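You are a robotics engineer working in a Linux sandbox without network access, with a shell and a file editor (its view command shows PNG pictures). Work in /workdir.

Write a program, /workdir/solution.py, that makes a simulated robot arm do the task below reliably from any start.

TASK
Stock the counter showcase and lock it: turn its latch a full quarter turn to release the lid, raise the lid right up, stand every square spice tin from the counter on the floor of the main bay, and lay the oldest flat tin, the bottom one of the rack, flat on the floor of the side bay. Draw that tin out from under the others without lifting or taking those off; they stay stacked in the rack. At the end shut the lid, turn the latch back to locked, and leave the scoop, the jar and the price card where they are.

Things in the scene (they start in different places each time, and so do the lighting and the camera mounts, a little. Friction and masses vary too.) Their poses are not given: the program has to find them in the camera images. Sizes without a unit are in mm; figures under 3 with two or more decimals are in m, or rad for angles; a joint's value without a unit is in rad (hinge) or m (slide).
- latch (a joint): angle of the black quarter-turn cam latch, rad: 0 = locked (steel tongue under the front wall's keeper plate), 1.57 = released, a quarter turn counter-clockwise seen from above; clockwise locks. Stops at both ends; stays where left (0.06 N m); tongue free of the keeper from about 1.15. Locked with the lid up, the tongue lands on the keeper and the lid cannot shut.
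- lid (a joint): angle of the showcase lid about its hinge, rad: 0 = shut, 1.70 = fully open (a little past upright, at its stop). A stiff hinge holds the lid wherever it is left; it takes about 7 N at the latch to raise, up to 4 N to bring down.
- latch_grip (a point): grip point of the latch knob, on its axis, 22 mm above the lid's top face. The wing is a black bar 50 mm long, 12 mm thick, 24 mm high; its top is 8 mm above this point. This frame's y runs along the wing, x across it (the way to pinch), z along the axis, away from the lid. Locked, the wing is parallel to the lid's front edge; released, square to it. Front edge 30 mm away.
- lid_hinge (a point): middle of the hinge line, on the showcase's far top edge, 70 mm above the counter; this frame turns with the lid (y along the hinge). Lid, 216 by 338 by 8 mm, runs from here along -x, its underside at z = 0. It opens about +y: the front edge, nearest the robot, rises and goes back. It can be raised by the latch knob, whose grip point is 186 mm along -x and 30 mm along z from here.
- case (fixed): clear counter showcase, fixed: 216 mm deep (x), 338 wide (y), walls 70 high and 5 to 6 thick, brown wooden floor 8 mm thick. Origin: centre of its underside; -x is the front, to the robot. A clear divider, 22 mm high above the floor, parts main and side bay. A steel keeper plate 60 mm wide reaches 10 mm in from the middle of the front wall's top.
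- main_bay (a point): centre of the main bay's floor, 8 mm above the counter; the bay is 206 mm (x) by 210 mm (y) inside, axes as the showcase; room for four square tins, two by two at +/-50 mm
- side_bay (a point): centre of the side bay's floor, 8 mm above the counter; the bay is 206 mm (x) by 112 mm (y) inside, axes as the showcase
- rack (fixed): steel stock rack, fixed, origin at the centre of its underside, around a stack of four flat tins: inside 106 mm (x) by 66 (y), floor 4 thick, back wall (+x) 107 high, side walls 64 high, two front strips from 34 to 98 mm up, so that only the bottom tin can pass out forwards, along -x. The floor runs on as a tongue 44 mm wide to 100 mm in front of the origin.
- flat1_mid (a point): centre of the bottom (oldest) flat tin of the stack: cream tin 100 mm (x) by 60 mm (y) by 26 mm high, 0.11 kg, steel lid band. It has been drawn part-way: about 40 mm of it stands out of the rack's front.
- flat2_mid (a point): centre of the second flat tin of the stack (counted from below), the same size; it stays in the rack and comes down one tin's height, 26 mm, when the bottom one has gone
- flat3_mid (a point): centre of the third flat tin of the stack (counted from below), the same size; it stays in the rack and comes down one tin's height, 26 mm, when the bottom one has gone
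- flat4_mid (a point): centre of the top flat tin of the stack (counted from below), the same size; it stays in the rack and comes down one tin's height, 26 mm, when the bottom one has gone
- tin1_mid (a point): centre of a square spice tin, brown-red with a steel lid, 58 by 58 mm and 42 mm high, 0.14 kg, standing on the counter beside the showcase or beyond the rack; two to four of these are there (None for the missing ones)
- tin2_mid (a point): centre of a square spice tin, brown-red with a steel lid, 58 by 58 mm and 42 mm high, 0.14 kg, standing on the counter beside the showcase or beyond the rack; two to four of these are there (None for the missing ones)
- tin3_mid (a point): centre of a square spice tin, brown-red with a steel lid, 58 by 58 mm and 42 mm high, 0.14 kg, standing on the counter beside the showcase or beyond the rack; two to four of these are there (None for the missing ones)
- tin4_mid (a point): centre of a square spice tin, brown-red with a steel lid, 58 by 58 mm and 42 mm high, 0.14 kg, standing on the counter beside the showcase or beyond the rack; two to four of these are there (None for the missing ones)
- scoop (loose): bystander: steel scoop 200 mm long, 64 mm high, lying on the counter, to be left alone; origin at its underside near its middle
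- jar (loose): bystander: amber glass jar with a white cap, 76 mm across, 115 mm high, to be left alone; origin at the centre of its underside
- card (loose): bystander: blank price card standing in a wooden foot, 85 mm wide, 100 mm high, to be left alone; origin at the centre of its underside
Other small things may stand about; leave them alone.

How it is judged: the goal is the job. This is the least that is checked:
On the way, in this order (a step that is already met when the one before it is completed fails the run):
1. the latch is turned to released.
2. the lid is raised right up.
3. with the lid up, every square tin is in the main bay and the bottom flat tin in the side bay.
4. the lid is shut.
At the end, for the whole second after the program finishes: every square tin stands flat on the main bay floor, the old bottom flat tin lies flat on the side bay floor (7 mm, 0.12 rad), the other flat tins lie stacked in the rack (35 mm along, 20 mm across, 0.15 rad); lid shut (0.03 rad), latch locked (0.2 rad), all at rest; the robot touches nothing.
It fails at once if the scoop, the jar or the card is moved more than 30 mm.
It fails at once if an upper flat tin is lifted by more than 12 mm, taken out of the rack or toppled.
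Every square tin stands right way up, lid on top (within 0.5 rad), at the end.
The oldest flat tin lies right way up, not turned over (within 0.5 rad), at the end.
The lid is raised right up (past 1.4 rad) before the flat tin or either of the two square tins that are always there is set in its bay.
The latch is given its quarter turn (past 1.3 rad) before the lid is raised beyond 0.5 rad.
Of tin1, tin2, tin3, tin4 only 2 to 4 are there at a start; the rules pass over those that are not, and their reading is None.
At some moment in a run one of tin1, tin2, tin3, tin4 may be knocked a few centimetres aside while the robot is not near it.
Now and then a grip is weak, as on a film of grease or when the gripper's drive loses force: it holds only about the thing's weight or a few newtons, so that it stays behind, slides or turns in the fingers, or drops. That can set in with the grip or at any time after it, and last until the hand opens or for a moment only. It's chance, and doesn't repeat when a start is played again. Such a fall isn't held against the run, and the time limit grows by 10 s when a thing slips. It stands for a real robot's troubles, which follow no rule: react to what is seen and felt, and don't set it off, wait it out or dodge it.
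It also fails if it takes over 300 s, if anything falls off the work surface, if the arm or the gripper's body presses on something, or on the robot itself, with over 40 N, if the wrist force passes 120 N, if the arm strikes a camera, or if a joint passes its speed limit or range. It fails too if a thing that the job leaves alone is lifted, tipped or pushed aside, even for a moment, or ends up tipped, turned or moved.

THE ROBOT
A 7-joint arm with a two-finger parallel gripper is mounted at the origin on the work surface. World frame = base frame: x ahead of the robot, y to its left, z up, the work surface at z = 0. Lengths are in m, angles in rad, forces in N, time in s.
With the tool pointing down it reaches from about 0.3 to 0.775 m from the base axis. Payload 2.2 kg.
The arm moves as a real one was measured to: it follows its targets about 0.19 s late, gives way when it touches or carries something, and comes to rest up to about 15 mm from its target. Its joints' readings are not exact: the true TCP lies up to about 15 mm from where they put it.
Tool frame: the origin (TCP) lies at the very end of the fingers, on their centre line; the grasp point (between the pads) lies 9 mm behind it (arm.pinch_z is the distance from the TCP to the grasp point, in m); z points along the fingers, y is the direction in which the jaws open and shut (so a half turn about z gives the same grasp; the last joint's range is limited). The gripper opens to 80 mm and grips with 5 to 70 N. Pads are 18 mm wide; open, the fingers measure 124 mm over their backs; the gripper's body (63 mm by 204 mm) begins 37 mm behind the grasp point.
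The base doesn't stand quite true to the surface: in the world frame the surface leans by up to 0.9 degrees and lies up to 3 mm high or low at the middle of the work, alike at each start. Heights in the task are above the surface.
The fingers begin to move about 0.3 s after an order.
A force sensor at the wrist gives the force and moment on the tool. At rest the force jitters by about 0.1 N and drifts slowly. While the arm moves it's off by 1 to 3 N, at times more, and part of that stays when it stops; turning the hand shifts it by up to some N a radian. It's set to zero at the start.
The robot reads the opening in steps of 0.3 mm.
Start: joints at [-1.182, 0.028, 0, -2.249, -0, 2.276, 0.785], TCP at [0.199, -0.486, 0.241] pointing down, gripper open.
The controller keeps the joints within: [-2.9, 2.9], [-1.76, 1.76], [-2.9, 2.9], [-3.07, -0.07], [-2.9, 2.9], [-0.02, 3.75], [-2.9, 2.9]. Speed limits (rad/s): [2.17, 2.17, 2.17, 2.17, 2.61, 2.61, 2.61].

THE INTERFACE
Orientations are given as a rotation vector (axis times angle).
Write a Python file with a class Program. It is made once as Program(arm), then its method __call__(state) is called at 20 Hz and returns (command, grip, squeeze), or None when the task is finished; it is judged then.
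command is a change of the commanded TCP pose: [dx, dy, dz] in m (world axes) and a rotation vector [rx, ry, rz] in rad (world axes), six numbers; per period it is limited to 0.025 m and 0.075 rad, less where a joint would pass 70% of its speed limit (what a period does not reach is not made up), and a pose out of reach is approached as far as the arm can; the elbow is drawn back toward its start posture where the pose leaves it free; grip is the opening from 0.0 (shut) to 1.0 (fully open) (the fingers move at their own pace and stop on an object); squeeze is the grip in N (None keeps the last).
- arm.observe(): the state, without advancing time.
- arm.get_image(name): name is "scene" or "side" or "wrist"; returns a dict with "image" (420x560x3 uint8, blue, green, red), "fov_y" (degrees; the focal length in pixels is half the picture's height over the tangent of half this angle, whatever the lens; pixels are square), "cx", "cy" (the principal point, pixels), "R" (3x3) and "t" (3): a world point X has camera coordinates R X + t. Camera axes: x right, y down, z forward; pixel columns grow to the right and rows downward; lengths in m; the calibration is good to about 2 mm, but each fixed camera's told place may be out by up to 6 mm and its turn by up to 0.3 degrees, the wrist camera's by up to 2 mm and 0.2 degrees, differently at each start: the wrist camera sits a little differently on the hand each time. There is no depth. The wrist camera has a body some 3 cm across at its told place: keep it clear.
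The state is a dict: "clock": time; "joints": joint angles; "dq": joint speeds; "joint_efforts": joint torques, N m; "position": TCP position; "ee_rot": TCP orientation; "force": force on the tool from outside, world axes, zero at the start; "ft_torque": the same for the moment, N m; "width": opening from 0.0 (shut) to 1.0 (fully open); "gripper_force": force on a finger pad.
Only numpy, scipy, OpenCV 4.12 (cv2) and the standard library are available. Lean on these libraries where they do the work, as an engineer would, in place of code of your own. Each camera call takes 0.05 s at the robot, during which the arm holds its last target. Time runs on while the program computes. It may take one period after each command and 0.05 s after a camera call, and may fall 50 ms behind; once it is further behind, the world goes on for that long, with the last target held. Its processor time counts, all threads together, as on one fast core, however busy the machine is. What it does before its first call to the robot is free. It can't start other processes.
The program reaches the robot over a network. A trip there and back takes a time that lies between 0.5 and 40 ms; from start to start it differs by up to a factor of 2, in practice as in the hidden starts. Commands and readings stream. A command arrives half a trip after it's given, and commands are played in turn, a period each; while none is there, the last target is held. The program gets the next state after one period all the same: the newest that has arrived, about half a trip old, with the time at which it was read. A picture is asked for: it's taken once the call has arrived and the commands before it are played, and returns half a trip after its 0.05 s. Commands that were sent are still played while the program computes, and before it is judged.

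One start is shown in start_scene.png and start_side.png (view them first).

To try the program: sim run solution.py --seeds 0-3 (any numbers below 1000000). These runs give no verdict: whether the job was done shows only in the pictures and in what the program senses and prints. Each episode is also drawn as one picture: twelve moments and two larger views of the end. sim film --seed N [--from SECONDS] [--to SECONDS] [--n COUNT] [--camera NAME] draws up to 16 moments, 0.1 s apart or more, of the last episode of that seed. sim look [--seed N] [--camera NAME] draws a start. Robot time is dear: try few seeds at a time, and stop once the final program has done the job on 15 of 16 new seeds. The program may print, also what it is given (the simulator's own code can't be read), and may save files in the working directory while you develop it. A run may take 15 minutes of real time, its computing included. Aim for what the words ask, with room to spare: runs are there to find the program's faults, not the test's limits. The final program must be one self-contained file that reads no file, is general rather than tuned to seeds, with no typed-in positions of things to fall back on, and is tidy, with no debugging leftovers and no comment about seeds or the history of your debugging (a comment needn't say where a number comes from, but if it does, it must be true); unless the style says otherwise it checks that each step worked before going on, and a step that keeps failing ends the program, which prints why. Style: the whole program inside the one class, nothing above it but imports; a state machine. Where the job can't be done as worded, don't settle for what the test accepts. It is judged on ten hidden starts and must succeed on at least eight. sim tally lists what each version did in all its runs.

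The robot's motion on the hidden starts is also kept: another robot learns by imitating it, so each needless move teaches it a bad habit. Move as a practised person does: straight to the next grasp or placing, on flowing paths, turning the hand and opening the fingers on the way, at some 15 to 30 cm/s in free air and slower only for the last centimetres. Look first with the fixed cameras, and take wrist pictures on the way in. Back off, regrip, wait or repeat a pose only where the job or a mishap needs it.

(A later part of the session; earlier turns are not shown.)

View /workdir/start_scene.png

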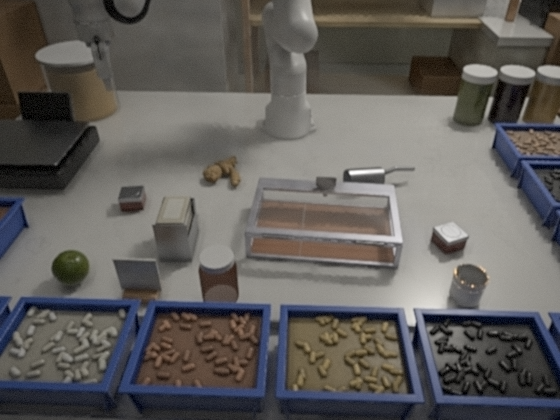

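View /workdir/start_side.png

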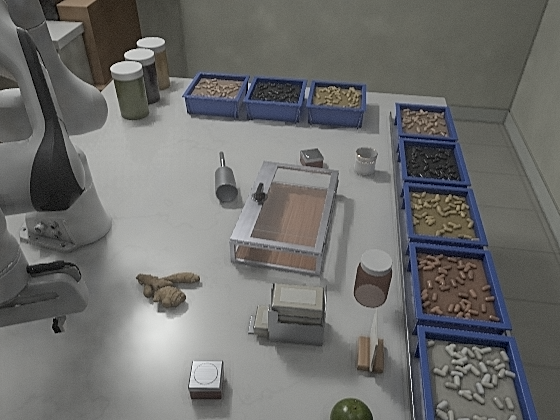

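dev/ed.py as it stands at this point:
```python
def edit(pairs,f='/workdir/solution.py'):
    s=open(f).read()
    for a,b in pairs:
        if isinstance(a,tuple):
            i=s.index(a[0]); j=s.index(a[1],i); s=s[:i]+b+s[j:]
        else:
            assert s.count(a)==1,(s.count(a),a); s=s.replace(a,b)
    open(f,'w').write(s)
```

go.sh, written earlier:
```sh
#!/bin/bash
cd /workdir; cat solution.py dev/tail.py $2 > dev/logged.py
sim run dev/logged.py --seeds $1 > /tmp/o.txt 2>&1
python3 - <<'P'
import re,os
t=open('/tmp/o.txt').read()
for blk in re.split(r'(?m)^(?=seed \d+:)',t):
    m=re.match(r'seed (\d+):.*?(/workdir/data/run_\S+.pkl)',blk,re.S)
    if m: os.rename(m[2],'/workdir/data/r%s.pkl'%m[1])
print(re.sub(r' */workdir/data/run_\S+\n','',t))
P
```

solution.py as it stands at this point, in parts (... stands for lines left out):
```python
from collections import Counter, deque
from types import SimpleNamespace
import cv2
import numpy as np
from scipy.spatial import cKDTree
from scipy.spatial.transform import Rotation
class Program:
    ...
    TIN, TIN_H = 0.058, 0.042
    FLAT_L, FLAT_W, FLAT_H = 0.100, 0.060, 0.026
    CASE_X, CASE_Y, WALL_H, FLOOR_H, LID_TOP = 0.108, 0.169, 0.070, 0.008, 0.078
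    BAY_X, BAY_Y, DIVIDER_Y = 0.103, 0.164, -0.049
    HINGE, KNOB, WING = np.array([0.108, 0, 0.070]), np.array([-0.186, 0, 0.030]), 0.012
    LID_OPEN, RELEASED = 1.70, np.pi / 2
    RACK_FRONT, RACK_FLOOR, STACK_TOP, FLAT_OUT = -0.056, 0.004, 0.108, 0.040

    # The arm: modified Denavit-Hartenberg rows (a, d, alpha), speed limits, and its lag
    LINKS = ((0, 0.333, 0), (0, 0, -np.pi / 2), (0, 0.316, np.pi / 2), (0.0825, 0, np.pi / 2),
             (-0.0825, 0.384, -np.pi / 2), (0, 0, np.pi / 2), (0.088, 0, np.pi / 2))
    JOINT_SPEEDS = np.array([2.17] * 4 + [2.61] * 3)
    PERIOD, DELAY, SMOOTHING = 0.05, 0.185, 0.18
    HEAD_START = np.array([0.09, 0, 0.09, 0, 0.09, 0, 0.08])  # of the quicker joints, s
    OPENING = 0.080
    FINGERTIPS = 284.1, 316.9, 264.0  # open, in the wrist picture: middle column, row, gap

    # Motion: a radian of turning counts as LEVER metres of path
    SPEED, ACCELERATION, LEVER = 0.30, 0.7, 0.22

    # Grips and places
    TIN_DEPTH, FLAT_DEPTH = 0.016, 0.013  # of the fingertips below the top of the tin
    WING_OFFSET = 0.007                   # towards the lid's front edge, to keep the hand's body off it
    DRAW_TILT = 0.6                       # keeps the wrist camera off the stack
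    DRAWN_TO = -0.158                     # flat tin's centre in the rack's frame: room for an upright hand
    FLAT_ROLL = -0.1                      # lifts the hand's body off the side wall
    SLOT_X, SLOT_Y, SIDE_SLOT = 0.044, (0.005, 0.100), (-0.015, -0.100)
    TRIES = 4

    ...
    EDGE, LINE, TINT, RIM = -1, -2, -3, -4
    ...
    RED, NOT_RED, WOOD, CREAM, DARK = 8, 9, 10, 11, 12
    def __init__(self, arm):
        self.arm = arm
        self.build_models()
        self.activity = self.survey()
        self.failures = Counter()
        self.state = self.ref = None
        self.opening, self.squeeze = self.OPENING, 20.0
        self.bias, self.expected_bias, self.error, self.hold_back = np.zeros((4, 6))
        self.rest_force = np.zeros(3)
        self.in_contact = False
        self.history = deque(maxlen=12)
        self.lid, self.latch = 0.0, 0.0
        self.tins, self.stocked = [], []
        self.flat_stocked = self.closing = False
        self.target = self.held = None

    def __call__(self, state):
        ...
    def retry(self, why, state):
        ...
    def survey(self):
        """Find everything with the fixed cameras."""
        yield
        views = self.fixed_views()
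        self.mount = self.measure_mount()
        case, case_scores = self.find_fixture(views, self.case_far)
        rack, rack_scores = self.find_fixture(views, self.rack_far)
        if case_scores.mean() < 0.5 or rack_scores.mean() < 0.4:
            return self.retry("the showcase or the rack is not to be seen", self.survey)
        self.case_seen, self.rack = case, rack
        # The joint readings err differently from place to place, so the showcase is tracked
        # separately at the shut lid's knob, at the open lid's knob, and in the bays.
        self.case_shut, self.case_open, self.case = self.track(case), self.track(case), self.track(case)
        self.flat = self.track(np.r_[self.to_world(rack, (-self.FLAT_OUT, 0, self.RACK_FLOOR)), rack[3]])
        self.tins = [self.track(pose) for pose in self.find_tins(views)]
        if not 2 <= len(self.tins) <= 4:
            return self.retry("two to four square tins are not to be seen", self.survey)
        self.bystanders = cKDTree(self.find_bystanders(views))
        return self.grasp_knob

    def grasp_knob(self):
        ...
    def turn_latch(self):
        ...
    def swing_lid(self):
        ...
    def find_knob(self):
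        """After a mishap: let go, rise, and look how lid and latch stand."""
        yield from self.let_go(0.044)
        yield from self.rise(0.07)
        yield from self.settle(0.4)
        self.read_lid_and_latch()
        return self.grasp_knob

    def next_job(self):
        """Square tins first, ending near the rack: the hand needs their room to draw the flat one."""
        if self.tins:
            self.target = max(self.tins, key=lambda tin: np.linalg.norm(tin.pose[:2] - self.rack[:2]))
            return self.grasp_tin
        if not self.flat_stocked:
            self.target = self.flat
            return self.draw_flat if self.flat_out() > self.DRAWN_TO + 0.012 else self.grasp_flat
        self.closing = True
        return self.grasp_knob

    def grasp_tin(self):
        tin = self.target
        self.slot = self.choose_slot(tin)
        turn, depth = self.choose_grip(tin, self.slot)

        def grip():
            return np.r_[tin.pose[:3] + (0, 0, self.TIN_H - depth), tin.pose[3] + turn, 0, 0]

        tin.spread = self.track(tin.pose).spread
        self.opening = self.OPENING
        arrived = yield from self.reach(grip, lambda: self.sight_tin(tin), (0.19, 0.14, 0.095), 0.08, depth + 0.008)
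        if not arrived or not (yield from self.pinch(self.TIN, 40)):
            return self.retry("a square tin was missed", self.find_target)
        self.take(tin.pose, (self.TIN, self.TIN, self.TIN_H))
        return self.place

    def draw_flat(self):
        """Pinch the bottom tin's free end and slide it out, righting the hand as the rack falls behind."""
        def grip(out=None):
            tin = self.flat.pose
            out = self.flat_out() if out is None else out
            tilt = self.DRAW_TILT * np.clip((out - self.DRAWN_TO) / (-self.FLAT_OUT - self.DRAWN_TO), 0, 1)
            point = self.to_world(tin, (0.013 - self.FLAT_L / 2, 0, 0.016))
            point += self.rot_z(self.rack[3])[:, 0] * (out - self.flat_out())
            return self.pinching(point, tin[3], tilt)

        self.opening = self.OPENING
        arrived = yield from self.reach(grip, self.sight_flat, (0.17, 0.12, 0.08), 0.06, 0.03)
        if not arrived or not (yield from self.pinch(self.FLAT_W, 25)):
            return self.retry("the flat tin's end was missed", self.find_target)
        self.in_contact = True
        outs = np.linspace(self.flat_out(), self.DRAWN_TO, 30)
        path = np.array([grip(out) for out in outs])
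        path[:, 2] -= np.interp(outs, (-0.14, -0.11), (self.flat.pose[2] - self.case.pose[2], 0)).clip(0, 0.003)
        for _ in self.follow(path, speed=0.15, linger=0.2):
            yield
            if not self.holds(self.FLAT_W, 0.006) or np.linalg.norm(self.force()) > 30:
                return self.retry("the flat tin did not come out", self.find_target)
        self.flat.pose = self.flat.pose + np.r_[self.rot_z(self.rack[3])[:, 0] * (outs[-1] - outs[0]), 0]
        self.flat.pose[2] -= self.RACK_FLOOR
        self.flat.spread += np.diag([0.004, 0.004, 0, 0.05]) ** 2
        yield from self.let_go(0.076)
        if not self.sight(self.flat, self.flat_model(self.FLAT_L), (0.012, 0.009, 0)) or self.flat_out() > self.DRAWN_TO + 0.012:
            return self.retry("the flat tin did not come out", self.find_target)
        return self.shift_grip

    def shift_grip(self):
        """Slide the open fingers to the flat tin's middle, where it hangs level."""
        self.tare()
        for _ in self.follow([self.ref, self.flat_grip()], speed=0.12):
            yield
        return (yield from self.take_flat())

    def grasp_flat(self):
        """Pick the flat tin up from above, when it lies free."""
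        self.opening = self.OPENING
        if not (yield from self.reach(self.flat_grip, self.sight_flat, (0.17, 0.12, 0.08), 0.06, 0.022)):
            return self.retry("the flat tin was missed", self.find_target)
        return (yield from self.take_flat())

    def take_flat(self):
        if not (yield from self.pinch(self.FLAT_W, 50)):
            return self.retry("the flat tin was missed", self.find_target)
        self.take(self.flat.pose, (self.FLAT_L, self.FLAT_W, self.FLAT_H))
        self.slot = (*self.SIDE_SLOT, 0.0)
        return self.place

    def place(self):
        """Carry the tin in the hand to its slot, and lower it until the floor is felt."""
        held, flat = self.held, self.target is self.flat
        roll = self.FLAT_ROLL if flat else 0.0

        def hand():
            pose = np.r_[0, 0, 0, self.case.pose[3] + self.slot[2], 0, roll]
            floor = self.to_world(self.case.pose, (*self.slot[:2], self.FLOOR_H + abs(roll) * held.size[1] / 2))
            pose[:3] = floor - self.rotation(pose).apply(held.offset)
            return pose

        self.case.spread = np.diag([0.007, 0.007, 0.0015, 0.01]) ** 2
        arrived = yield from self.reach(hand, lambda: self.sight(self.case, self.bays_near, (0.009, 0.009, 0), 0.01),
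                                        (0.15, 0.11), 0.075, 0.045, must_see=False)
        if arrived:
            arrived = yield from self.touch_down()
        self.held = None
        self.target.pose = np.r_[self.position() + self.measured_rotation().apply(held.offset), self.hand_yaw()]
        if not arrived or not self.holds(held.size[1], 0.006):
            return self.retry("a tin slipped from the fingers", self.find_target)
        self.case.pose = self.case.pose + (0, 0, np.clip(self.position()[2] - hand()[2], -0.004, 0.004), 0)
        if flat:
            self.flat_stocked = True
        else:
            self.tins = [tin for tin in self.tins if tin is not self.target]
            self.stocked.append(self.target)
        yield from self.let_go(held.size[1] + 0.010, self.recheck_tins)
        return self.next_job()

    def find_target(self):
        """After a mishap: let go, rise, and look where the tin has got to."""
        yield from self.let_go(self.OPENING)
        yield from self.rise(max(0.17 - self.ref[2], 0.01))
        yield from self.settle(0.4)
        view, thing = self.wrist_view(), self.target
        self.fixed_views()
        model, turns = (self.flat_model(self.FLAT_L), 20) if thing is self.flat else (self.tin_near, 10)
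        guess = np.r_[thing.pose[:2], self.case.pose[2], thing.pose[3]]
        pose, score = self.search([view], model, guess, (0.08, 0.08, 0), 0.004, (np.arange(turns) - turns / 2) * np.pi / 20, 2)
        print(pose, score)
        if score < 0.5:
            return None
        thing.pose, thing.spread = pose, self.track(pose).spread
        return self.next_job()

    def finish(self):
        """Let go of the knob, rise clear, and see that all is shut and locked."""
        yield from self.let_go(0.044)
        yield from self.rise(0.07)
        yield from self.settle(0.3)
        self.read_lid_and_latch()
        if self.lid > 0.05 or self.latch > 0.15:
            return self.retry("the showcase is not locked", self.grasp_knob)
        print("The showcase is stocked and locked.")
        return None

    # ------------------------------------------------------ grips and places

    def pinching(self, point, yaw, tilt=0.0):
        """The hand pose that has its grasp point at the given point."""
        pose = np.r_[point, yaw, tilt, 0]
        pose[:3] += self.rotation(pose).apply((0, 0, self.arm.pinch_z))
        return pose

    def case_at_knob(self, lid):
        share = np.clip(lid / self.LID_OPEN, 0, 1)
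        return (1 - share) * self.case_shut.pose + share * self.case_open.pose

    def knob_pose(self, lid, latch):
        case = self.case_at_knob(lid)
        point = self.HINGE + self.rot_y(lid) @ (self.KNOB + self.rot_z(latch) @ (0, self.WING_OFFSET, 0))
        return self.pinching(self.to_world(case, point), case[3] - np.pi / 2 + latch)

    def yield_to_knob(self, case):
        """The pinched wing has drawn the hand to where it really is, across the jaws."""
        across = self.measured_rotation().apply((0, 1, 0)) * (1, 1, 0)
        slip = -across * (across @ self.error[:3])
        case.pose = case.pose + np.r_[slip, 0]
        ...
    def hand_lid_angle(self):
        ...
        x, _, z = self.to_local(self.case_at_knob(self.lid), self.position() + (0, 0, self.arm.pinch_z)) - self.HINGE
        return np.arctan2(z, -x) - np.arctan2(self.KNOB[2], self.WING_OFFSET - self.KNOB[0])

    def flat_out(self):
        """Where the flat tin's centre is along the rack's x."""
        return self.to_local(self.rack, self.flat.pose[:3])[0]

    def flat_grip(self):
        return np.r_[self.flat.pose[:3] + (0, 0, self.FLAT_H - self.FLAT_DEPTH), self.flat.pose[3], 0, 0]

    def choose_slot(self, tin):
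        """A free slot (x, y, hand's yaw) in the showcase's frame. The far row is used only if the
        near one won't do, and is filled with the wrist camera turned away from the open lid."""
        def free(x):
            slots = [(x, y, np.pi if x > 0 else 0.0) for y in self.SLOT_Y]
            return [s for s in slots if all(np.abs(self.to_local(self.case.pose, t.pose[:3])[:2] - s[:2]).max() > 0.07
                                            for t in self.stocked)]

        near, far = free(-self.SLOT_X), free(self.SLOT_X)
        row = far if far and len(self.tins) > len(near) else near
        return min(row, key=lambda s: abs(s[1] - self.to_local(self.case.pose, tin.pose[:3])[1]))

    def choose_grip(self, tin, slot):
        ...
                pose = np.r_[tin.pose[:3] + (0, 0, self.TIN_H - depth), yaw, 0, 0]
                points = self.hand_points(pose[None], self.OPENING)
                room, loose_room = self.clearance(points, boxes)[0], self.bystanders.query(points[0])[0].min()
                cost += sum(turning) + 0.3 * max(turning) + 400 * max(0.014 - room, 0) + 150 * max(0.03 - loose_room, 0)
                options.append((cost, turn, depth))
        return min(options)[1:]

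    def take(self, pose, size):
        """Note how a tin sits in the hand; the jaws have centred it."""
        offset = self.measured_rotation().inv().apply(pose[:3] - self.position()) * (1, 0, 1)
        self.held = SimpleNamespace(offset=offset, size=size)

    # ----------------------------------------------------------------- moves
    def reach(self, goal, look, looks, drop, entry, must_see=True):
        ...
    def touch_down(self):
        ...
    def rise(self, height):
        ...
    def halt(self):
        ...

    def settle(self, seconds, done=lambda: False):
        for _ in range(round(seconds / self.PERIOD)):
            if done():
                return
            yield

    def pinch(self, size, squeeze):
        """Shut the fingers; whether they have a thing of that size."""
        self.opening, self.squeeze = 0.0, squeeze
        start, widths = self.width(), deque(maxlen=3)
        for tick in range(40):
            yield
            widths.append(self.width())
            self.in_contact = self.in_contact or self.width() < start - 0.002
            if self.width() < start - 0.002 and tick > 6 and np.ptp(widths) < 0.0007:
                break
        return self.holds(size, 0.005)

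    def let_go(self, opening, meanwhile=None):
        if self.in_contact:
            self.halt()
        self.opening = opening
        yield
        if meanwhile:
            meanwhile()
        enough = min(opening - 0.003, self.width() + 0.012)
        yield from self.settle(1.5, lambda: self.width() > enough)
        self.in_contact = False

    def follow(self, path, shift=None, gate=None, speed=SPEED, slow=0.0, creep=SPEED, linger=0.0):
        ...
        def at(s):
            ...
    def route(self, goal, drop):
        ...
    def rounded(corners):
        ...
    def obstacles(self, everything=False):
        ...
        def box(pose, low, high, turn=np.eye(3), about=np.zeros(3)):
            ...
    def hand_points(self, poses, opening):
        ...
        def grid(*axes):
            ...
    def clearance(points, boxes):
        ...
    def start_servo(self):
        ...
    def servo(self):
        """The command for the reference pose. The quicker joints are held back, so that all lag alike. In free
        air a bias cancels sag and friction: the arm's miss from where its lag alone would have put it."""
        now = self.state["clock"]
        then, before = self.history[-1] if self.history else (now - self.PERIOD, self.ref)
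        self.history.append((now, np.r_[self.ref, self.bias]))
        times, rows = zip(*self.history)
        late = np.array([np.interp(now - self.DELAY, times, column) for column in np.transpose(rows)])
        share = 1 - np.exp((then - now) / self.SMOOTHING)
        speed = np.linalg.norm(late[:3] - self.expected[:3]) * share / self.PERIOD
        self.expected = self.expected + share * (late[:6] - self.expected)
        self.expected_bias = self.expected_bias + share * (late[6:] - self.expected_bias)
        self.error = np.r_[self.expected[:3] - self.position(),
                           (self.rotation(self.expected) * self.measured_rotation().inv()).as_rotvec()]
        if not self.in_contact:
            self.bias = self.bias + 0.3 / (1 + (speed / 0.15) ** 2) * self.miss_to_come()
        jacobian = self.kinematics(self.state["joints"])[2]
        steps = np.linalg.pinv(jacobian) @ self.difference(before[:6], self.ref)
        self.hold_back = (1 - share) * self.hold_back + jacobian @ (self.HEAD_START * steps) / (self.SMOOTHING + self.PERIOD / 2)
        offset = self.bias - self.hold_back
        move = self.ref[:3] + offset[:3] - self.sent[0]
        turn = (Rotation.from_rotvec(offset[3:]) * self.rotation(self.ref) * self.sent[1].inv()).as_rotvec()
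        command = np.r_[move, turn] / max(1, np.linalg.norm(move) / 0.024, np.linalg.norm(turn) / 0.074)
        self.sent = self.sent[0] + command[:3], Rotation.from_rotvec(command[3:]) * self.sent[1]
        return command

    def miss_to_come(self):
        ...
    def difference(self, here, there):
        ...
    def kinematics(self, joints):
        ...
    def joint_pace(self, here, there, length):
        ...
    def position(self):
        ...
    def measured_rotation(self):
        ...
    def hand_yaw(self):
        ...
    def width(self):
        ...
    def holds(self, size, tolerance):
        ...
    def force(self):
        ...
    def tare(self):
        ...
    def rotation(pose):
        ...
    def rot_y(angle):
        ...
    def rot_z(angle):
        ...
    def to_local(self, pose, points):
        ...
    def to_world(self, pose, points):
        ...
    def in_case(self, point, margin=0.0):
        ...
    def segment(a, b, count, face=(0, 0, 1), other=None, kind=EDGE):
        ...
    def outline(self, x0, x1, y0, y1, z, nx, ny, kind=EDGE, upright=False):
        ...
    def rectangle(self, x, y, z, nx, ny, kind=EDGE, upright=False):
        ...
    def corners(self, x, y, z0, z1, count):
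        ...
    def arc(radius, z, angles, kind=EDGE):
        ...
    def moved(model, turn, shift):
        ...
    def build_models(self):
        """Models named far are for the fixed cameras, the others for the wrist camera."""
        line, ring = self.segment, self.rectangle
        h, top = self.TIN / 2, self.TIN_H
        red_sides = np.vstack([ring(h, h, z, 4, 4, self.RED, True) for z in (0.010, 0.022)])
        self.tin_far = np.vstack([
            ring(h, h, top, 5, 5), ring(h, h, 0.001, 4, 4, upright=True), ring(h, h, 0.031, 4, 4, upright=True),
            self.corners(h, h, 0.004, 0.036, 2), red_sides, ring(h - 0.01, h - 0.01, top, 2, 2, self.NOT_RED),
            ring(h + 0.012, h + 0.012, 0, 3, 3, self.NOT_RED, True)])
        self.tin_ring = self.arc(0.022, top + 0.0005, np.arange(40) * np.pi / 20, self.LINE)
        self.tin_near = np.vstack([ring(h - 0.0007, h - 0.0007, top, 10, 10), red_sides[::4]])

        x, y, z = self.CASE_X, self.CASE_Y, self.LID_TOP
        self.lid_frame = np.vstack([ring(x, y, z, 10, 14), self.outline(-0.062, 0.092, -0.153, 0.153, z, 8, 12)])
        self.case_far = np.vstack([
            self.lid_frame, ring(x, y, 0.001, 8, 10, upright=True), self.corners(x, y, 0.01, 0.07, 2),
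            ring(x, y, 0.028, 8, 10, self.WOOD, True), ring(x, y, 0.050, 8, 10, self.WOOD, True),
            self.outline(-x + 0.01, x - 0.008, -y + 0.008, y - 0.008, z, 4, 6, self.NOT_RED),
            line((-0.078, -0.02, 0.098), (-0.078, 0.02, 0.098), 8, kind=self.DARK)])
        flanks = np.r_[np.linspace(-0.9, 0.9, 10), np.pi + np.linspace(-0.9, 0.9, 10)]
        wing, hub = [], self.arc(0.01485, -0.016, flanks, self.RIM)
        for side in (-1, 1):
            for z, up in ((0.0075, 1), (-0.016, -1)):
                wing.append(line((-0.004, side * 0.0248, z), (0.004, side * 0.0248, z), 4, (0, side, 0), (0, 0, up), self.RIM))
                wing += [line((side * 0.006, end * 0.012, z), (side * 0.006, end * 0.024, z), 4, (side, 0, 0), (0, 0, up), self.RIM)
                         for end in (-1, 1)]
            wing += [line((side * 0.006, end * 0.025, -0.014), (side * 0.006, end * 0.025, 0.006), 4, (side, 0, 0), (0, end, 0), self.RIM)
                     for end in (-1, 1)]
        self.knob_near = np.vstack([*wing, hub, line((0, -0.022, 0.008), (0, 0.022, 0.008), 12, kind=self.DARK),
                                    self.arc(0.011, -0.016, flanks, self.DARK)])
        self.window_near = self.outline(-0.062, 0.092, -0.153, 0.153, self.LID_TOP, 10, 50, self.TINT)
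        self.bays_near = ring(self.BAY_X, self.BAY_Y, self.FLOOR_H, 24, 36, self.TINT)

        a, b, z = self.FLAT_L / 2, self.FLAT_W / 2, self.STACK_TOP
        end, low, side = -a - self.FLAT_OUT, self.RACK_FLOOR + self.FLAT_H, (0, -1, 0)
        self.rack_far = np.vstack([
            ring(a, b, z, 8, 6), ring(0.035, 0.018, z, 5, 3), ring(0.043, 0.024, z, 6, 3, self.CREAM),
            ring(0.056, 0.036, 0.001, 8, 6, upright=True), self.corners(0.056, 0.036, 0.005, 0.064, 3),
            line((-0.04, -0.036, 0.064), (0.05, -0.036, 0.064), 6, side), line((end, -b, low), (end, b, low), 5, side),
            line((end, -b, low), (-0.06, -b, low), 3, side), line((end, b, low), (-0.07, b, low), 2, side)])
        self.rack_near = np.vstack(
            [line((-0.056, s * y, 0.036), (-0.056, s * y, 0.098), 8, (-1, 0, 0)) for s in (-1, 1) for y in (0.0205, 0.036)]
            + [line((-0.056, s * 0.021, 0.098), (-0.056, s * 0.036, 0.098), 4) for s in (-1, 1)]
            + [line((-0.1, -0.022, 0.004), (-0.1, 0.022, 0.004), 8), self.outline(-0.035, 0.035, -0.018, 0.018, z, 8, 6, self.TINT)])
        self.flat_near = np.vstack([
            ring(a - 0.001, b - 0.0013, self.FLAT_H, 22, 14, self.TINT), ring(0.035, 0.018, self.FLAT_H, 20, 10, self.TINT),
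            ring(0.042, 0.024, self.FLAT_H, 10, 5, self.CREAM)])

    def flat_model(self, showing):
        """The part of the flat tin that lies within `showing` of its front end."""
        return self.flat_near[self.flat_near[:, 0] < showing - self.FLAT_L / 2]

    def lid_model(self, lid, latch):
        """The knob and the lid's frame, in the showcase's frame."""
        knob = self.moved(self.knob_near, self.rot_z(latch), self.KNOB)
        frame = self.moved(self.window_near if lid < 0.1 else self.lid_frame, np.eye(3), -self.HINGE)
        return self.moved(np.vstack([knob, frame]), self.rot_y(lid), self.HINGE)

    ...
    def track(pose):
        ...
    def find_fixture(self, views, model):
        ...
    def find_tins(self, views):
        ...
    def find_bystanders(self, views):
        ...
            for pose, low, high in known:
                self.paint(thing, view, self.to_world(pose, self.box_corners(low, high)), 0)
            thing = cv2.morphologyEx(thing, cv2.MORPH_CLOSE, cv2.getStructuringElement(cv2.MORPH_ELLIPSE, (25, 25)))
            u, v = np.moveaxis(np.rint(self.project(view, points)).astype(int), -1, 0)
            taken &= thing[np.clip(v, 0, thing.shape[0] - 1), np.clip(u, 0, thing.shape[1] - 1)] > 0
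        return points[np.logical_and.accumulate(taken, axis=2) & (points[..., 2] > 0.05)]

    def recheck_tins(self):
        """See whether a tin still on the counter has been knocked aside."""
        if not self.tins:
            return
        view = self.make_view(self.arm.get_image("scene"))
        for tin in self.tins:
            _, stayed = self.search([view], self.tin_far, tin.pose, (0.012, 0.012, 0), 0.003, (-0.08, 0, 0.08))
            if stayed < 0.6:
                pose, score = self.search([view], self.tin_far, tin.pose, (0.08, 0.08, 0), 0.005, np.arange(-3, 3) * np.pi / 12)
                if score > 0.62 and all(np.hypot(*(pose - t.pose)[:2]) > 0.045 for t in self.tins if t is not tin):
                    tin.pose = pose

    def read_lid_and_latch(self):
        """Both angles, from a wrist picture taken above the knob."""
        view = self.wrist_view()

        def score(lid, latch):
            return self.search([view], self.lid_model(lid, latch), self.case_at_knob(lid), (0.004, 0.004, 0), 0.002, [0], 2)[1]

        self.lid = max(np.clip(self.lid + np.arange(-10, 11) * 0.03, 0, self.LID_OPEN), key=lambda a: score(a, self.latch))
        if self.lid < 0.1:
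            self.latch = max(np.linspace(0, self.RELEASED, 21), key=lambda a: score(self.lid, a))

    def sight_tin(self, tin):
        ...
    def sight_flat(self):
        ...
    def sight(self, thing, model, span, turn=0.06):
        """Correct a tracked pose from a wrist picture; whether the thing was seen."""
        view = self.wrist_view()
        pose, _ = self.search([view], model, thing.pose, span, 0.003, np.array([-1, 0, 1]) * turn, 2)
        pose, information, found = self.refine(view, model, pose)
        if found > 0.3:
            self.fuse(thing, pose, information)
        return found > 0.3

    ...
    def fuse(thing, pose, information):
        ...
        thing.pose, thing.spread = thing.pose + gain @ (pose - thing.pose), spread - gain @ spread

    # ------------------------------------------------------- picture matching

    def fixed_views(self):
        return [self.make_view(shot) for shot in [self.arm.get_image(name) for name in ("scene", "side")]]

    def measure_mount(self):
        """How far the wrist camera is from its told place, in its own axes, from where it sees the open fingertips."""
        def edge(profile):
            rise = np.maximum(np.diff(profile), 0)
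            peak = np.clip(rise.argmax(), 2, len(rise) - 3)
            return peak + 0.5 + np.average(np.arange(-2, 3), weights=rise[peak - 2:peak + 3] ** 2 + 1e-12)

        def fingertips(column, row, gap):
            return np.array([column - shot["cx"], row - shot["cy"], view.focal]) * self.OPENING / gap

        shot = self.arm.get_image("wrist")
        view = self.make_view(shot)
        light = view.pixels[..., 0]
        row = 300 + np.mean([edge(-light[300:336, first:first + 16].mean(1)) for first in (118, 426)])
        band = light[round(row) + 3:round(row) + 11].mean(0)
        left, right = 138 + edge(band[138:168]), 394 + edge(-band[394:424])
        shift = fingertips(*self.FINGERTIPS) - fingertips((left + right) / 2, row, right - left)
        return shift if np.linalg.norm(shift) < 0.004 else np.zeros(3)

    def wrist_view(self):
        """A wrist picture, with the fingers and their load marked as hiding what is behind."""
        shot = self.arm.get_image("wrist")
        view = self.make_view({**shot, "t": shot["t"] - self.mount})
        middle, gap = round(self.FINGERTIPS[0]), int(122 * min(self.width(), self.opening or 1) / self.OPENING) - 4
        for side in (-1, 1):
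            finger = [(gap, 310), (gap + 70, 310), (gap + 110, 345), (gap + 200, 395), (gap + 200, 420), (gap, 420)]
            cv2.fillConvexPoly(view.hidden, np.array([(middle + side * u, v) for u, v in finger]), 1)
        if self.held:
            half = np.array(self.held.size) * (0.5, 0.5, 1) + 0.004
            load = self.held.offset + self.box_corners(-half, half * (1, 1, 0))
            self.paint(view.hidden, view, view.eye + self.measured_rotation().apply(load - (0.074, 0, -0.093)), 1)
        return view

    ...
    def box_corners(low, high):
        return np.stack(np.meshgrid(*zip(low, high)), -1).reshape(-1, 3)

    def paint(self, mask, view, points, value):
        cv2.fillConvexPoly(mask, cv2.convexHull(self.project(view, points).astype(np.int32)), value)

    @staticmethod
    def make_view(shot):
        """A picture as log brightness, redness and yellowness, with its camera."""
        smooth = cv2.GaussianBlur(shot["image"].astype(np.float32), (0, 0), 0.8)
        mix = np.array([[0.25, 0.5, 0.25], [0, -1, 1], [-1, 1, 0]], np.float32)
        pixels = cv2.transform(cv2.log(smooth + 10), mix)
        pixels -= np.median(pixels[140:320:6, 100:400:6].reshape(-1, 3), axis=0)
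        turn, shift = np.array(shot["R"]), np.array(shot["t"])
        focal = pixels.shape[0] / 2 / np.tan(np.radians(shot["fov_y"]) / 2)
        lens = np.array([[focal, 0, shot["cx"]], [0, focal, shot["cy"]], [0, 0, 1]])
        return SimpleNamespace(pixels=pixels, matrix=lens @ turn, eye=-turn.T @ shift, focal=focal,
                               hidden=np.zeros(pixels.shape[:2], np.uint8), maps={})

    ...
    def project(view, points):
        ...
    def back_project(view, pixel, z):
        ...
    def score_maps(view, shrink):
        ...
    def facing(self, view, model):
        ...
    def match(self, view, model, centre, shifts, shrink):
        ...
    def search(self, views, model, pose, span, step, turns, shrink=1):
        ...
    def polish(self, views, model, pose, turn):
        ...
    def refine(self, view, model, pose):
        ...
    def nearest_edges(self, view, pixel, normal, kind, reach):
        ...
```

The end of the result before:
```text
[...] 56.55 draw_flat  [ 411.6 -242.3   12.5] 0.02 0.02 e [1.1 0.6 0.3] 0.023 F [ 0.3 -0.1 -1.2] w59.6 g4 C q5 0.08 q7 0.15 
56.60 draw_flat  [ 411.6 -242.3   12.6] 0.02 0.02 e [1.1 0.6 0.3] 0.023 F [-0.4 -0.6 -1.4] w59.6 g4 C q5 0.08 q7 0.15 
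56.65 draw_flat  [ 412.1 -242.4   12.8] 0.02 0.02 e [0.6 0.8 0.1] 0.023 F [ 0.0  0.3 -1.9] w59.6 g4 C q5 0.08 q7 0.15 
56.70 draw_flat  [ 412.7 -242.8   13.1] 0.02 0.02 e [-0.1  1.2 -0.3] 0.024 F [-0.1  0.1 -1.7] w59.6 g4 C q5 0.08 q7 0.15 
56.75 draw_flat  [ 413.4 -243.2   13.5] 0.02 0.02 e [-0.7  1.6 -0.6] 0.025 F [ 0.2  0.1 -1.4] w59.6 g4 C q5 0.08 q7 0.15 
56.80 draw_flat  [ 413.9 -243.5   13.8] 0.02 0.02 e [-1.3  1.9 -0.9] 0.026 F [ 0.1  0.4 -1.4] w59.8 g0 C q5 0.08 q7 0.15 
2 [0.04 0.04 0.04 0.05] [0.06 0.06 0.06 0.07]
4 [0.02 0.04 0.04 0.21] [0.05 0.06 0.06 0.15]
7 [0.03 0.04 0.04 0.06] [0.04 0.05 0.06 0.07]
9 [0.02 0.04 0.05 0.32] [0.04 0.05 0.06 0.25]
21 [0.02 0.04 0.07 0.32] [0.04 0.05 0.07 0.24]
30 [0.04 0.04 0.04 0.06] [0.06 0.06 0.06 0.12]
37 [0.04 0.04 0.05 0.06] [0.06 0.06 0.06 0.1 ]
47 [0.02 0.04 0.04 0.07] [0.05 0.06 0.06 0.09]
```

```bash
cd /workdir/dev; python3 - <<'E'
from ed import edit
edit([
("    PERIOD, DELAY, SMOOTHING = 0.05, 0.185, 0.18\n","    PERIOD, LAGS, JOINT_LAG = 0.05, (0.27, 0.335, 0.40), 0.18\n"),
("self.bias, self.expected_bias, self.error, self.hold_back = np.zeros((4, 6))","self.bias, self.expected_bias, self.error, self.hold_back = np.zeros((4, 6))\n        self.neutral = None"),
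(("        late = np.array([np.interp(now","        self.error = np.r_"),'''        late = np.array([np.interp(now - np.array(self.LAGS), times, column).mean() for column in np.transpose(rows)])
        speed = np.linalg.norm(late[:3] - self.expected[:3]) / max(now - then, self.PERIOD)
        self.expected, self.expected_bias = late[:6], late[6:]
'''),
("0.3 / (1 + (speed / 0.15) ** 2)","0.27 / (1 + (speed / 0.15) ** 2)"),
("(1 - share) * self.hold_back + jacobian @ (self.HEAD_START * steps) / (self.SMOOTHING + self.PERIOD / 2)",
 "(self.hold_back * np.exp((then - now) / self.JOINT_LAG)\n                          + jacobian @ (self.HEAD_START * steps) / (self.JOINT_LAG + self.PERIOD / 2))"),
("WING_OFFSET = 0.007 ","WING_OFFSET = 0.009 "),
("self.arc(0.01485,","self.arc(0.0148,"),
("np.vstack([*wing, hub, line(","np.vstack([*wing, hub, self.arc(0.021, -0.019, flanks),\n                                    line("),
("        self.window_near = self.outline(-0.062, 0.092, -0.153, 0.153, self.LID_TOP, 10, 50, self.TINT)\n",
 "        self.strip_near = np.vstack([line((edge, -0.13, self.LID_TOP), (edge, 0.13, self.LID_TOP), 40, kind=kind)\n                                     for edge, kind in ((-0.062, self.TINT), (-x, self.EDGE))])\n"),
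("self.window_near if lid < 0.1","self.strip_near if lid < 0.1"),
("ring(a - 0.001, b - 0.0013, self.FLAT_H, 22, 14, self.TINT)","ring(a - 0.0019, b - 0.0017, self.FLAT_H, 16, 10, self.TINT)"),
(("        self.rack_near = ","        self.flat_near"),""),
# colour balance
("""        pixels -= np.median(pixels[140:320:6, 100:400:6].reshape(-1, 3), axis=0)
""","""        typical = np.median(pixels[140:320:6, 100:400:6].reshape(-1, 3), axis=0)
        pixels -= typical if neutral is None else np.r_[typical[0], neutral[1:]]
"""),
("def make_view(shot):\n        \"\"\"A picture as log brightness, redness and yellowness, with its camera.\"\"\"","def make_view(shot, neutral=None):\n        \"\"\"A picture as log brightness, redness and yellowness, relative to the counter's, with its camera.\"\"\""),
("focal=focal,\n","focal=focal, typical=typical,\n"),
("self.make_view({**shot, \"t\": shot[\"t\"] - self.mount})","self.make_view({**shot, \"t\": shot[\"t\"] - self.mount}, self.neutral)"),
("        self.mount = self.measure_mount()\n","        self.calibrate_wrist_camera()\n"),
("""    def measure_mount(self):
        \"\"\"How far the wrist camera is from its told place, in its own axes, from where it sees the open fingertips.\"\"\"""",
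"""    def calibrate_wrist_camera(self):
        \"\"\"The counter's colour, and how far the camera is from its told place, from where it sees the open fingertips.\"\"\""""),
("        return shift if np.linalg.norm(shift) < 0.004 else np.zeros(3)","        self.mount = shift if np.linalg.norm(shift) < 0.004 else np.zeros(3)\n        self.neutral = view.typical"),
("""turn, 2)
        pose, information, found""","""turn, 2)
        pose, _ = self.search([view], model, pose, (0.002, 0.002, 0.002 * bool(span[2])), 0.001, np.array([-1, 0, 1]) * turn / 3, 2)
        pose, information, found"""),
# states
(("    def next_job(self):","    def finish(self):"),'''    def next_job(self):
        """Square tins first, ending near the rack: the hand needs their room to draw the flat one."""
        if self.tins:
            self.target = max(self.tins, key=lambda tin: np.linalg.norm(tin.pose[:2] - self.rack[:2]))
            self.slot = self.choose_slot()
            if self.slot is None:
                self.target = max(self.stocked, key=self.off_slot)
                self.set_stocked(self.target, False)
                self.slot = self.choose_slot()
            return self.grasp_tin if self.slot else self.retry("the main bay has no room", self.find_target)
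        if not self.flat_stocked:
            self.target = self.flat
            return self.grasp_flat if self.flat_is_free() else self.draw_flat
        self.target, self.closing = None, True
        return self.audit

    def grasp_tin(self):
        tin = self.target
        turn, depth, self.opening = self.choose_grip(tin)

        def grip():
            return np.r_[tin.pose[:3] + (0, 0, self.TIN_H - depth), tin.pose[3] + turn, 0, 0]

        tin.spread = self.track(tin.pose).spread
        arrived = yield from self.reach(grip, lambda: self.sight_tin(tin), (0.19, 0.14, 0.095), 0.08, depth + 0.008)
        if not arrived or not (yield from self.pinch(self.TIN, 50, self.recheck_stocked)):
            return self.retry("a square tin was missed", self.find_target)
        self.slot = self.choose_slot()
        if self.slot is None:
            return self.retry("the main bay has no room", self.find_target)
        self.take(tin.pose, (self.TIN, self.TIN, self.TIN_H))
        return self.place

    def draw_flat(self):
        """Pinch the bottom tin's free end and slide it out, righting the hand as the rack falls behind."""
        def grip(drawn=0.0):
            tilt = np.interp(self.flat_out() - drawn, (self.DRAWN_TO, -0.055), (0, self.DRAW_TILT))
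            point = self.to_world(self.flat.pose, (0.013 - self.FLAT_L / 2, 0, 0.016))
            return self.pinching(point - drawn * self.rot_z(self.rack[3])[:, 0], self.flat.pose[3], tilt)

        self.opening = self.OPENING
        arrived = yield from self.reach(grip, self.sight_flat, (0.17, 0.12, 0.085), 0.06, 0.03)
        if not arrived or not (yield from self.pinch(self.FLAT_W, 20)):
            return self.retry("the flat tin's end was missed", self.find_target)
        self.in_contact = False
        start, distance = self.flat_out(), self.flat_out() - self.DRAWN_TO
        path = np.array([grip(drawn) for drawn in np.linspace(0, distance + 0.004, 30)])
        sink = np.interp(np.linspace(start, self.DRAWN_TO, 30), (-0.15, -0.11), (self.RACK_FLOOR, 0))
        path[:, 2] -= sink - sink[0]
        for _ in self.follow(path, speed=0.14, linger=0.15):
            yield
            if np.linalg.norm(self.force()) > 25:
                self.halt()
                return self.retry("the flat tin stuck", self.find_target)
            if not self.holds(self.FLAT_W, 0.006):
                return self.retry("the flat tin stayed behind", self.find_target)
        self.flat.pose = self.flat.pose - np.r_[self.rot_z(self.rack[3])[:2, 0] * distance, sink[-1] - sink[0], 0]
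        self.flat.spread += np.diag([0.01, 0.005, 0.001, 0.05]) ** 2
        yield from self.let_go(0.076)
        if not self.sight(self.flat, self.flat_near, (0.021, 0.009, 0)) or not self.flat_is_free():
            return self.retry("the flat tin stayed behind", self.find_target)
        return self.shift_grip

    def shift_grip(self):
        """Slide the open fingers to the flat tin's middle, where it will hang level."""
        for _ in self.follow([self.ref, self.flat_grip()], speed=0.12):
            yield
        return (yield from self.take_flat())

    def grasp_flat(self):
        """Pick the flat tin up from above, when it lies free."""
        self.opening = 0.074
        turns = (0, np.pi, -np.pi) if self.flat_out() < 2 * self.DRAWN_TO or self.in_case(self.flat.pose) else (0,)
        turn = min(turns, key=lambda turn: self.grip_cost(self.flat_grip(turn), self.opening, 0))
        if not (yield from self.reach(lambda: self.flat_grip(turn), self.sight_flat, (0.17, 0.12, 0.085), 0.06, 0.022)):
            return self.retry("the flat tin was missed", self.find_target)
        return (yield from self.take_flat())

    def take_flat(self):
        if not (yield from self.pinch(self.FLAT_W, 50)):
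            return self.retry("the flat tin was missed", self.find_target)
        self.take(self.flat.pose, (self.FLAT_L, self.FLAT_W, self.FLAT_H))
        self.slot = (*self.SIDE_SLOT, 0.0)
        return self.place

    def place(self):
        """Carry the tin in the hand to its slot, and lower it until the floor is felt."""
        held, thing = self.held, self.target
        roll = self.FLAT_ROLL if thing is self.flat else 0.0

        def hand():
            pose = np.r_[0, 0, 0, self.case.pose[3] + self.slot[2], 0, roll]
            floor = self.to_world(self.case.pose, (*self.slot[:2], self.FLOOR_H + abs(roll) * held.size[1] / 2))
            pose[:3] = floor - self.rotation(pose).apply(held.offset)
            return pose

        def look():
            return self.sight(self.case, self.bays_near, (0.009, 0.009, 0), 0.01)

        self.case.spread = np.diag([0.007, 0.007, 0.0015, 0.01]) ** 2
        if not self.stocked:
            self.case.pose[2] = (self.case.pose[2] + thing.pose[2]) / 2
        arrived = yield from self.reach(hand, look, (0.16, 0.115), 0.075, 0.045, must_see=False)
        arrived = arrived and (yield from self.touch_down())
        thing.pose = np.r_[self.position() + self.measured_rotation().apply(held.offset), self.hand_yaw()]
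        if not self.holds(held.size[1], 0.008):
            self.held = None
            return self.retry("a tin slipped from the fingers", self.find_target)
        if not arrived:
            return self.retry("a tin met something on its way down", self.lift_again)
        self.held = None
        self.case.pose[2] += np.clip(self.position()[2] - hand()[2], -0.005, 0.005) / 2
        thing.pose[2] = self.case.pose[2] + self.FLOOR_H
        self.set_stocked(thing, True)
        yield from self.let_go(held.size[1] + 0.010, self.recheck_counter)
        return self.next_job()

    def lift_again(self):
        """The way down was blocked: lift the tin, and look for room again."""
        yield from self.rise(max(0.15 - self.ref[2], 0.01))
        yield from self.settle(0.3)
        self.sight(self.case, self.bays_near, (0.012, 0.012, 0), 0.01)
        if self.target is not self.flat:
            view = self.wrist_view()
            for tin in self.stocked:
                self.spot(view, tin, 0.06)
            self.recheck_stocked()
            self.slot = self.choose_slot() or self.slot
        return self.place

    def find_target(self):
        """After a mishap: let go, rise over where the tin should be, and look where it has got to."""
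        thing = self.target
        yield from self.let_go(min(self.OPENING, self.width() + 0.012) if self.in_contact else self.OPENING)
        self.opening = self.OPENING
        lookout = np.r_[thing.pose[:2], max(self.ref[2], self.case.pose[2] + 0.17), self.ref[3], 0, 0]
        for _ in self.follow(self.route(lookout, 0), linger=0.35):
            yield
        view = self.wrist_view()
        self.fixed_views()
        thing.pose[2] = self.case.pose[2] + self.FLOOR_H * self.in_case(thing.pose)
        if not self.spot(view, thing, 0.11):
            return self.retry("a tin is not to be found", self.find_target)
        self.set_stocked(thing, self.lies_in_bay(thing))
        return self.next_job()

    def audit(self):
        """On the way up to the knob, see that every tin is in its bay."""
        return (yield from self.grasp_knob())

'''),
("    def flat_grip(self):\n        return np.r_[self.flat.pose[:3] + (0, 0, self.FLAT_H - self.FLAT_DEPTH), self.flat.pose[3], 0, 0]\n",
'''    def flat_is_free(self):
        x, y, _ = self.to_local(self.rack, self.flat.pose[:3])
        return x < self.DRAWN_TO + 0.012 or abs(y) > 0.06

    def flat_grip(self, turn=0.0):
        """At the flat tin's middle, or just short of it if that would bring the camera to the rack."""
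        short = self.flat_out() - self.DRAWN_TO
        point = self.to_world(self.flat.pose, (-short * (0 < short < 0.012), 0, self.FLAT_H - self.FLAT_DEPTH))
        return np.r_[point, self.flat.pose[3] + turn, 0, 0]

    def set_stocked(self, thing, stocked):
        if thing is self.flat:
            self.flat_stocked = stocked
            return
        self.tins, self.stocked = ([tin for tin in tins if tin is not thing] for tins in (self.tins, self.stocked))
        (self.stocked if stocked else self.tins).append(thing)

    def lies_in_bay(self, thing):
        """Whether a tin that was seen level is on the floor of its own bay."""
        _, y, z = self.to_local(self.case.pose, thing.pose[:3])
        return bool(self.in_case(thing.pose, -0.02) and z < 0.02 and (y < self.DIVIDER_Y) == (thing is self.flat))

    def off_slot(self, tin):
        x, y, _ = self.to_local(self.case.pose, tin.pose[:3])
        return np.hypot(abs(x) - self.SLOT_X, np.abs(y - np.array(self.SLOT_Y)).min())
'''),
(("    def choose_slot(self, tin):","    def take(self"),'''    def choose_slot(self):
        """Where the target goes, as (x, y, hand's yaw) in the showcase's frame: one of two by two slots,
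        or the nearest free place to it. The far row is used only if the near one won't do, and is
        filled with the wrist camera turned away from the open lid."""
        slots = [np.array([x, y]) for x in (-self.SLOT_X, self.SLOT_X) for y in self.SLOT_Y]
        taken = np.zeros((240, 240), np.uint8)
        corner = np.array([-0.12, -0.06])
        square = self.box_corners((-self.TIN / 2,) * 3, (self.TIN / 2,) * 3)
        for tin in self.stocked:
            outline = self.to_local(self.case.pose, self.to_world(tin.pose, square))[:, :2]
            cv2.fillConvexPoly(taken, cv2.convexHull(np.rint((outline - corner) * 1000).astype(np.int32)), 1)
            slots.pop(np.linalg.norm(slots - outline.mean(0), axis=1).argmin())
        if not slots:
            return None
        near = [slot for slot in slots if slot[0] < 0]
        row = [slot for slot in slots if slot[0] > 0 and len(self.tins) > len(near)] or near
        slot = min(row, key=lambda s: abs(s[1] - self.to_local(self.case.pose, self.target.pose[:3])[1]))
        x, y = np.meshgrid(*(np.arange(240) / 1000 + c for c in corner))
        inside = (x > -0.066 + 0.008 * (y < 0.068)) & (x < 0.052) & (y > -0.011) & (y < 0.104)
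        for gap, fingers in ((0.008, 0.022), (0.005, 0.018), (0.005, 0.005)):
            tin, jaws = (round((self.TIN + 2 * margin) * 1000) | 1 for margin in (gap, fingers))
            blocked = cv2.dilate(taken, np.ones((tin, tin))) | cv2.dilate(taken, np.ones((jaws, 27)))
            distance = np.where(inside & (blocked == 0), np.hypot(x - slot[0], y - slot[1]), 1)
            best = np.unravel_index(distance.argmin(), distance.shape)
            if distance[best] < 0.045:
                return x[best], y[best], np.pi if x[best] > 0 else 0.0
        return None

    def choose_grip(self, tin):
        """Which way round, how deep and how wide to grip a square tin."""
        options = []
        for turn in (np.arange(-3, 4) + round((self.ref[3] - tin.pose[3]) / (np.pi / 2))) * np.pi / 2:
            for depth, opening, cost in ((self.TIN_DEPTH, self.OPENING, 0), (self.TIN_DEPTH - 0.004, self.OPENING, 0.4),
                                         (self.TIN_DEPTH - 0.004, 0.068, 1.5)):
                pose = np.r_[tin.pose[:3] + (0, 0, self.TIN_H - depth), tin.pose[3] + turn, 0, 0]
                options.append((cost + self.grip_cost(pose, opening, self.slot[2]), turn, depth, opening))
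        return min(options)[1:]

    def grip_cost(self, pose, opening, slot_yaw):
        """Turning of the hand on the way there and on to the slot, and want of room at the grip."""
        if abs(np.pi / 4 + np.arctan2(pose[1], pose[0]) - pose[3]) > 2.6:
            return np.inf
        turning = abs(pose[3] - self.ref[3]), abs(pose[3] - self.case.pose[3] - slot_yaw)
        points = self.hand_points(pose[None], opening)
        room, loose_room = self.clearance(points, self.obstacles())[0], self.bystanders.query(points[0])[0].min()
        return sum(turning) + 0.3 * max(turning) + 400 * max(0.014 - room, 0) + 150 * max(0.03 - loose_room, 0)

'''),
("    def pinch(self, size, squeeze):","    def pinch(self, size, squeeze, meanwhile=None):"),
("""        for tick in range(40):
            yield
""","""        yield
        if meanwhile:
            meanwhile()
        for _ in range(40):
            yield
"""),
("start - 0.002 and tick > 6 and np.ptp","start - 0.002 and len(widths) == 3 and np.ptp"),
(("    def recheck_tins(self):","    def read_lid_and_latch"),'''    def recheck_counter(self):
        """See whether a tin still on the counter has been knocked aside."""
        if not self.tins:
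            return
        view = self.make_view(self.arm.get_image("scene"))
        for tin in self.tins:
            start = np.r_[tin.pose[:2], 0, tin.pose[3]]
            if self.search([view], self.tin_far, start, (0.018, 0.018, 0), 0.003, (-0.08, 0, 0.08))[1] < 0.6:
                pose, score = self.search([view], self.tin_far, start, (0.08, 0.08, 0), 0.005, np.arange(-3, 3) * np.pi / 12)
                if score > 0.62 and all(np.hypot(*(pose - t.pose)[:2]) > 0.045 for t in self.tins if t is not tin):
                    tin.pose = pose

    def recheck_stocked(self):
        """See whether a tin in the main bay has been knocked aside."""
        if not self.stocked:
            return
        views = self.fixed_views()

    def spot(self, view, thing, span):
        """Look for a tin, lying level at any yaw, within `span` of where it was; whether it was found."""
        others = [tin for tin in self.tins + self.stocked if tin is not thing]
        model, turns = (self.flat_near, 20) if thing is self.flat else (self.tin_near, 10)
        view = SimpleNamespace(**{**vars(view), "hidden": view.hidden.copy(), "maps": {}})
        top = self.box_corners((-0.032, -0.032, self.TIN_H), (0.032, 0.032, self.TIN_H))
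        for tin in others:
            self.paint(view.hidden, view, self.to_world(tin.pose, top), 1)
        if thing is self.flat:
            self.paint(view.hidden, view, self.to_world(self.rack, self.box_corners((-0.056, -0.037, 0.07), (0.056, 0.037, 0.11))), 1)
        pose, score = self.search([view], model, thing.pose, (span, span, 0), 0.004, (np.arange(turns) - turns / 2) * np.pi / 20, 2)
        pose, _ = self.search([view], model, pose, (0.006, 0.006, 0.012), 0.002, (-0.07, 0, 0.07), 2)
        pose, _, found = self.refine(view, model, pose)
        if thing is not self.flat:
            pose, _, found = self.refine(view, self.tin_ring, pose)
        print("spot", pose, score, found)
        if score > 0.5 and found > 0.45:
            thing.pose, thing.spread = pose, self.track(pose).spread
        return score > 0.5 and found > 0.45

'''),
])
E
grep -n "def audit" -A3 ../solution.py; ./go.sh 2-5
```

```text
331:    def audit(self):
332-        """On the way up to the knob, see that every tin is in its bay."""
333-        return (yield from self.grasp_knob())
334-
seed 2: ran (59.73 s, 0.44 s of it while the program computed)
  peaks (forces smoothed over 0.04 s; joint_speed as a share of its limit): {'wrist_N': 17.74, 'joint_speed': 0.57}
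  printed:
    50.6 s: the flat tin stayed behind; trying again.
    spot [ 0.44866237 -0.21093224  0.01340715 -0.12313392] 0.73215836 0.3861499999029525
    52.8 s: a tin is not to be found; trying again.
    spot [ 0.44847152 -0.21127234  0.01320814 -0.12211125] 0.7094075 0.3494729114972163
    54.5 s: a tin is not to be found; trying again.
    spot [ 0.44850295 -0.21116202  0.01316452 -0.12172778] 0.7062795 0.3859330855666011
    56.1 s: a tin is not to be found; trying again.
    spot [ 0.44824431 -0.21138342  0.01286099 -0.13728249] 0.7312159 0.37438800532452554
    Giving up: a tin is not to be found, 4 times.
    survey@0.0 grasp_knob@0.0 turn_latch@4.8 swing_lid@6.6 grasp_tin@9.4 place@13.8 grasp_tin@17.8 place@21.4 grasp_tin@25.5 place@29.9 grasp_tin@35.0 place@39.4 draw_flat@44.4 find_target@50.6 end@57.8
seed 3: ran (52.25 s, 0.48 s of it while the program computed)
  peaks (forces smoothed over 0.04 s; joint_speed as a share of its limit): {'wrist_N': 20.5, 'joint_speed': 0.53}
  printed:
    33.0 s: the flat tin stayed behind; trying again.
    spot [ 0.42793218 -0.22290994  0.01364132 -0.09449369] 0.7247886 0.4787282864189801
    The showcase is stocked and locked.
    survey@0.0 grasp_knob@0.0 turn_latch@4.8 swing_lid@6.7 grasp_tin@9.6 place@13.8 grasp_tin@17.8 place@22.3 draw_flat@26.9 find_target@33.0 grasp_flat@35.2 place@37.6 audit@41.4 swing_lid@45.1 turn_latch@47.4 finish@49.2 end@50.7
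seed 4: ran (62.96 s, 0.31 s of it while the program computed)
  peaks (forces smoothed over 0.04 s; joint_speed as a share of its limit): {'wrist_N': 18.99, 'joint_speed': 0.55}
  printed:
    43.4 s: the flat tin stayed behind; trying again.
    spot [ 0.43603048 -0.22250939  0.00901046 -0.07676415] 0.67158526 0.47866332565858316
    The showcase is stocked and locked.
    survey@0.0 grasp_knob@0.0 turn_latch@4.9 swing_lid@6.8 grasp_tin@9.8 place@14.2 grasp_tin@17.7 place@22.5 grasp_tin@27.5 place@32.0 draw_flat@37.1 find_target@43.4 grasp_flat@45.6 place@48.0 audit@51.9 swing_lid@55.7 turn_latch@58.1 finish@59.9 end@61.4
seed 5: ran (61.65 s, 0.63 s of it while the program computed)
  peaks (forces smoothed over 0.04 s; joint_speed as a share of its limit): {'wrist_N': 16.76, 'joint_speed': 0.59}
  printed:
    52.5 s: the flat tin stayed behind; trying again.
    spot [ 0.42211804 -0.21406363  0.00941986 -0.120706  ] 0.69802266 0.40190059791035004
    54.8 s: a tin is not to be found; trying again.
    spot [ 0.4228208  -0.21438218  0.01082681 -0.12896629] 0.67819643 0.37251487261925703
    56.4 s: a tin is not to be found; trying again.
    spot [ 0.42377367 -0.21445919  0.01275481 -0.12465832] 0.7081061 0.39799532542967253
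    58.1 s: a tin is not to be found; trying again.
    spot [ 0.42296898 -0.21431116  0.01114956 -0.12641607] 0.7050686 0.4045330282180655
    Giving up: a tin is not to be found, 4 times.
    survey@0.0 grasp_knob@0.0 turn_latch@5.1 swing_lid@6.9 grasp_tin@9.7 place@14.1 grasp_tin@19.1 place@22.5 grasp_tin@26.7 place@31.1 grasp_tin@36.3 place@40.9 draw_flat@46.2 find_target@52.5 end@59.7
seed 2 drawn, picture: /workdir/pics/film_25_2.png
seed 3 drawn, picture: /workdir/pics/film_25_3.png
seed 4 drawn, picture: /workdir/pics/film_25_4.png
seed 5 drawn, picture: /workdir/pics/film_25_5.png
4 run
```

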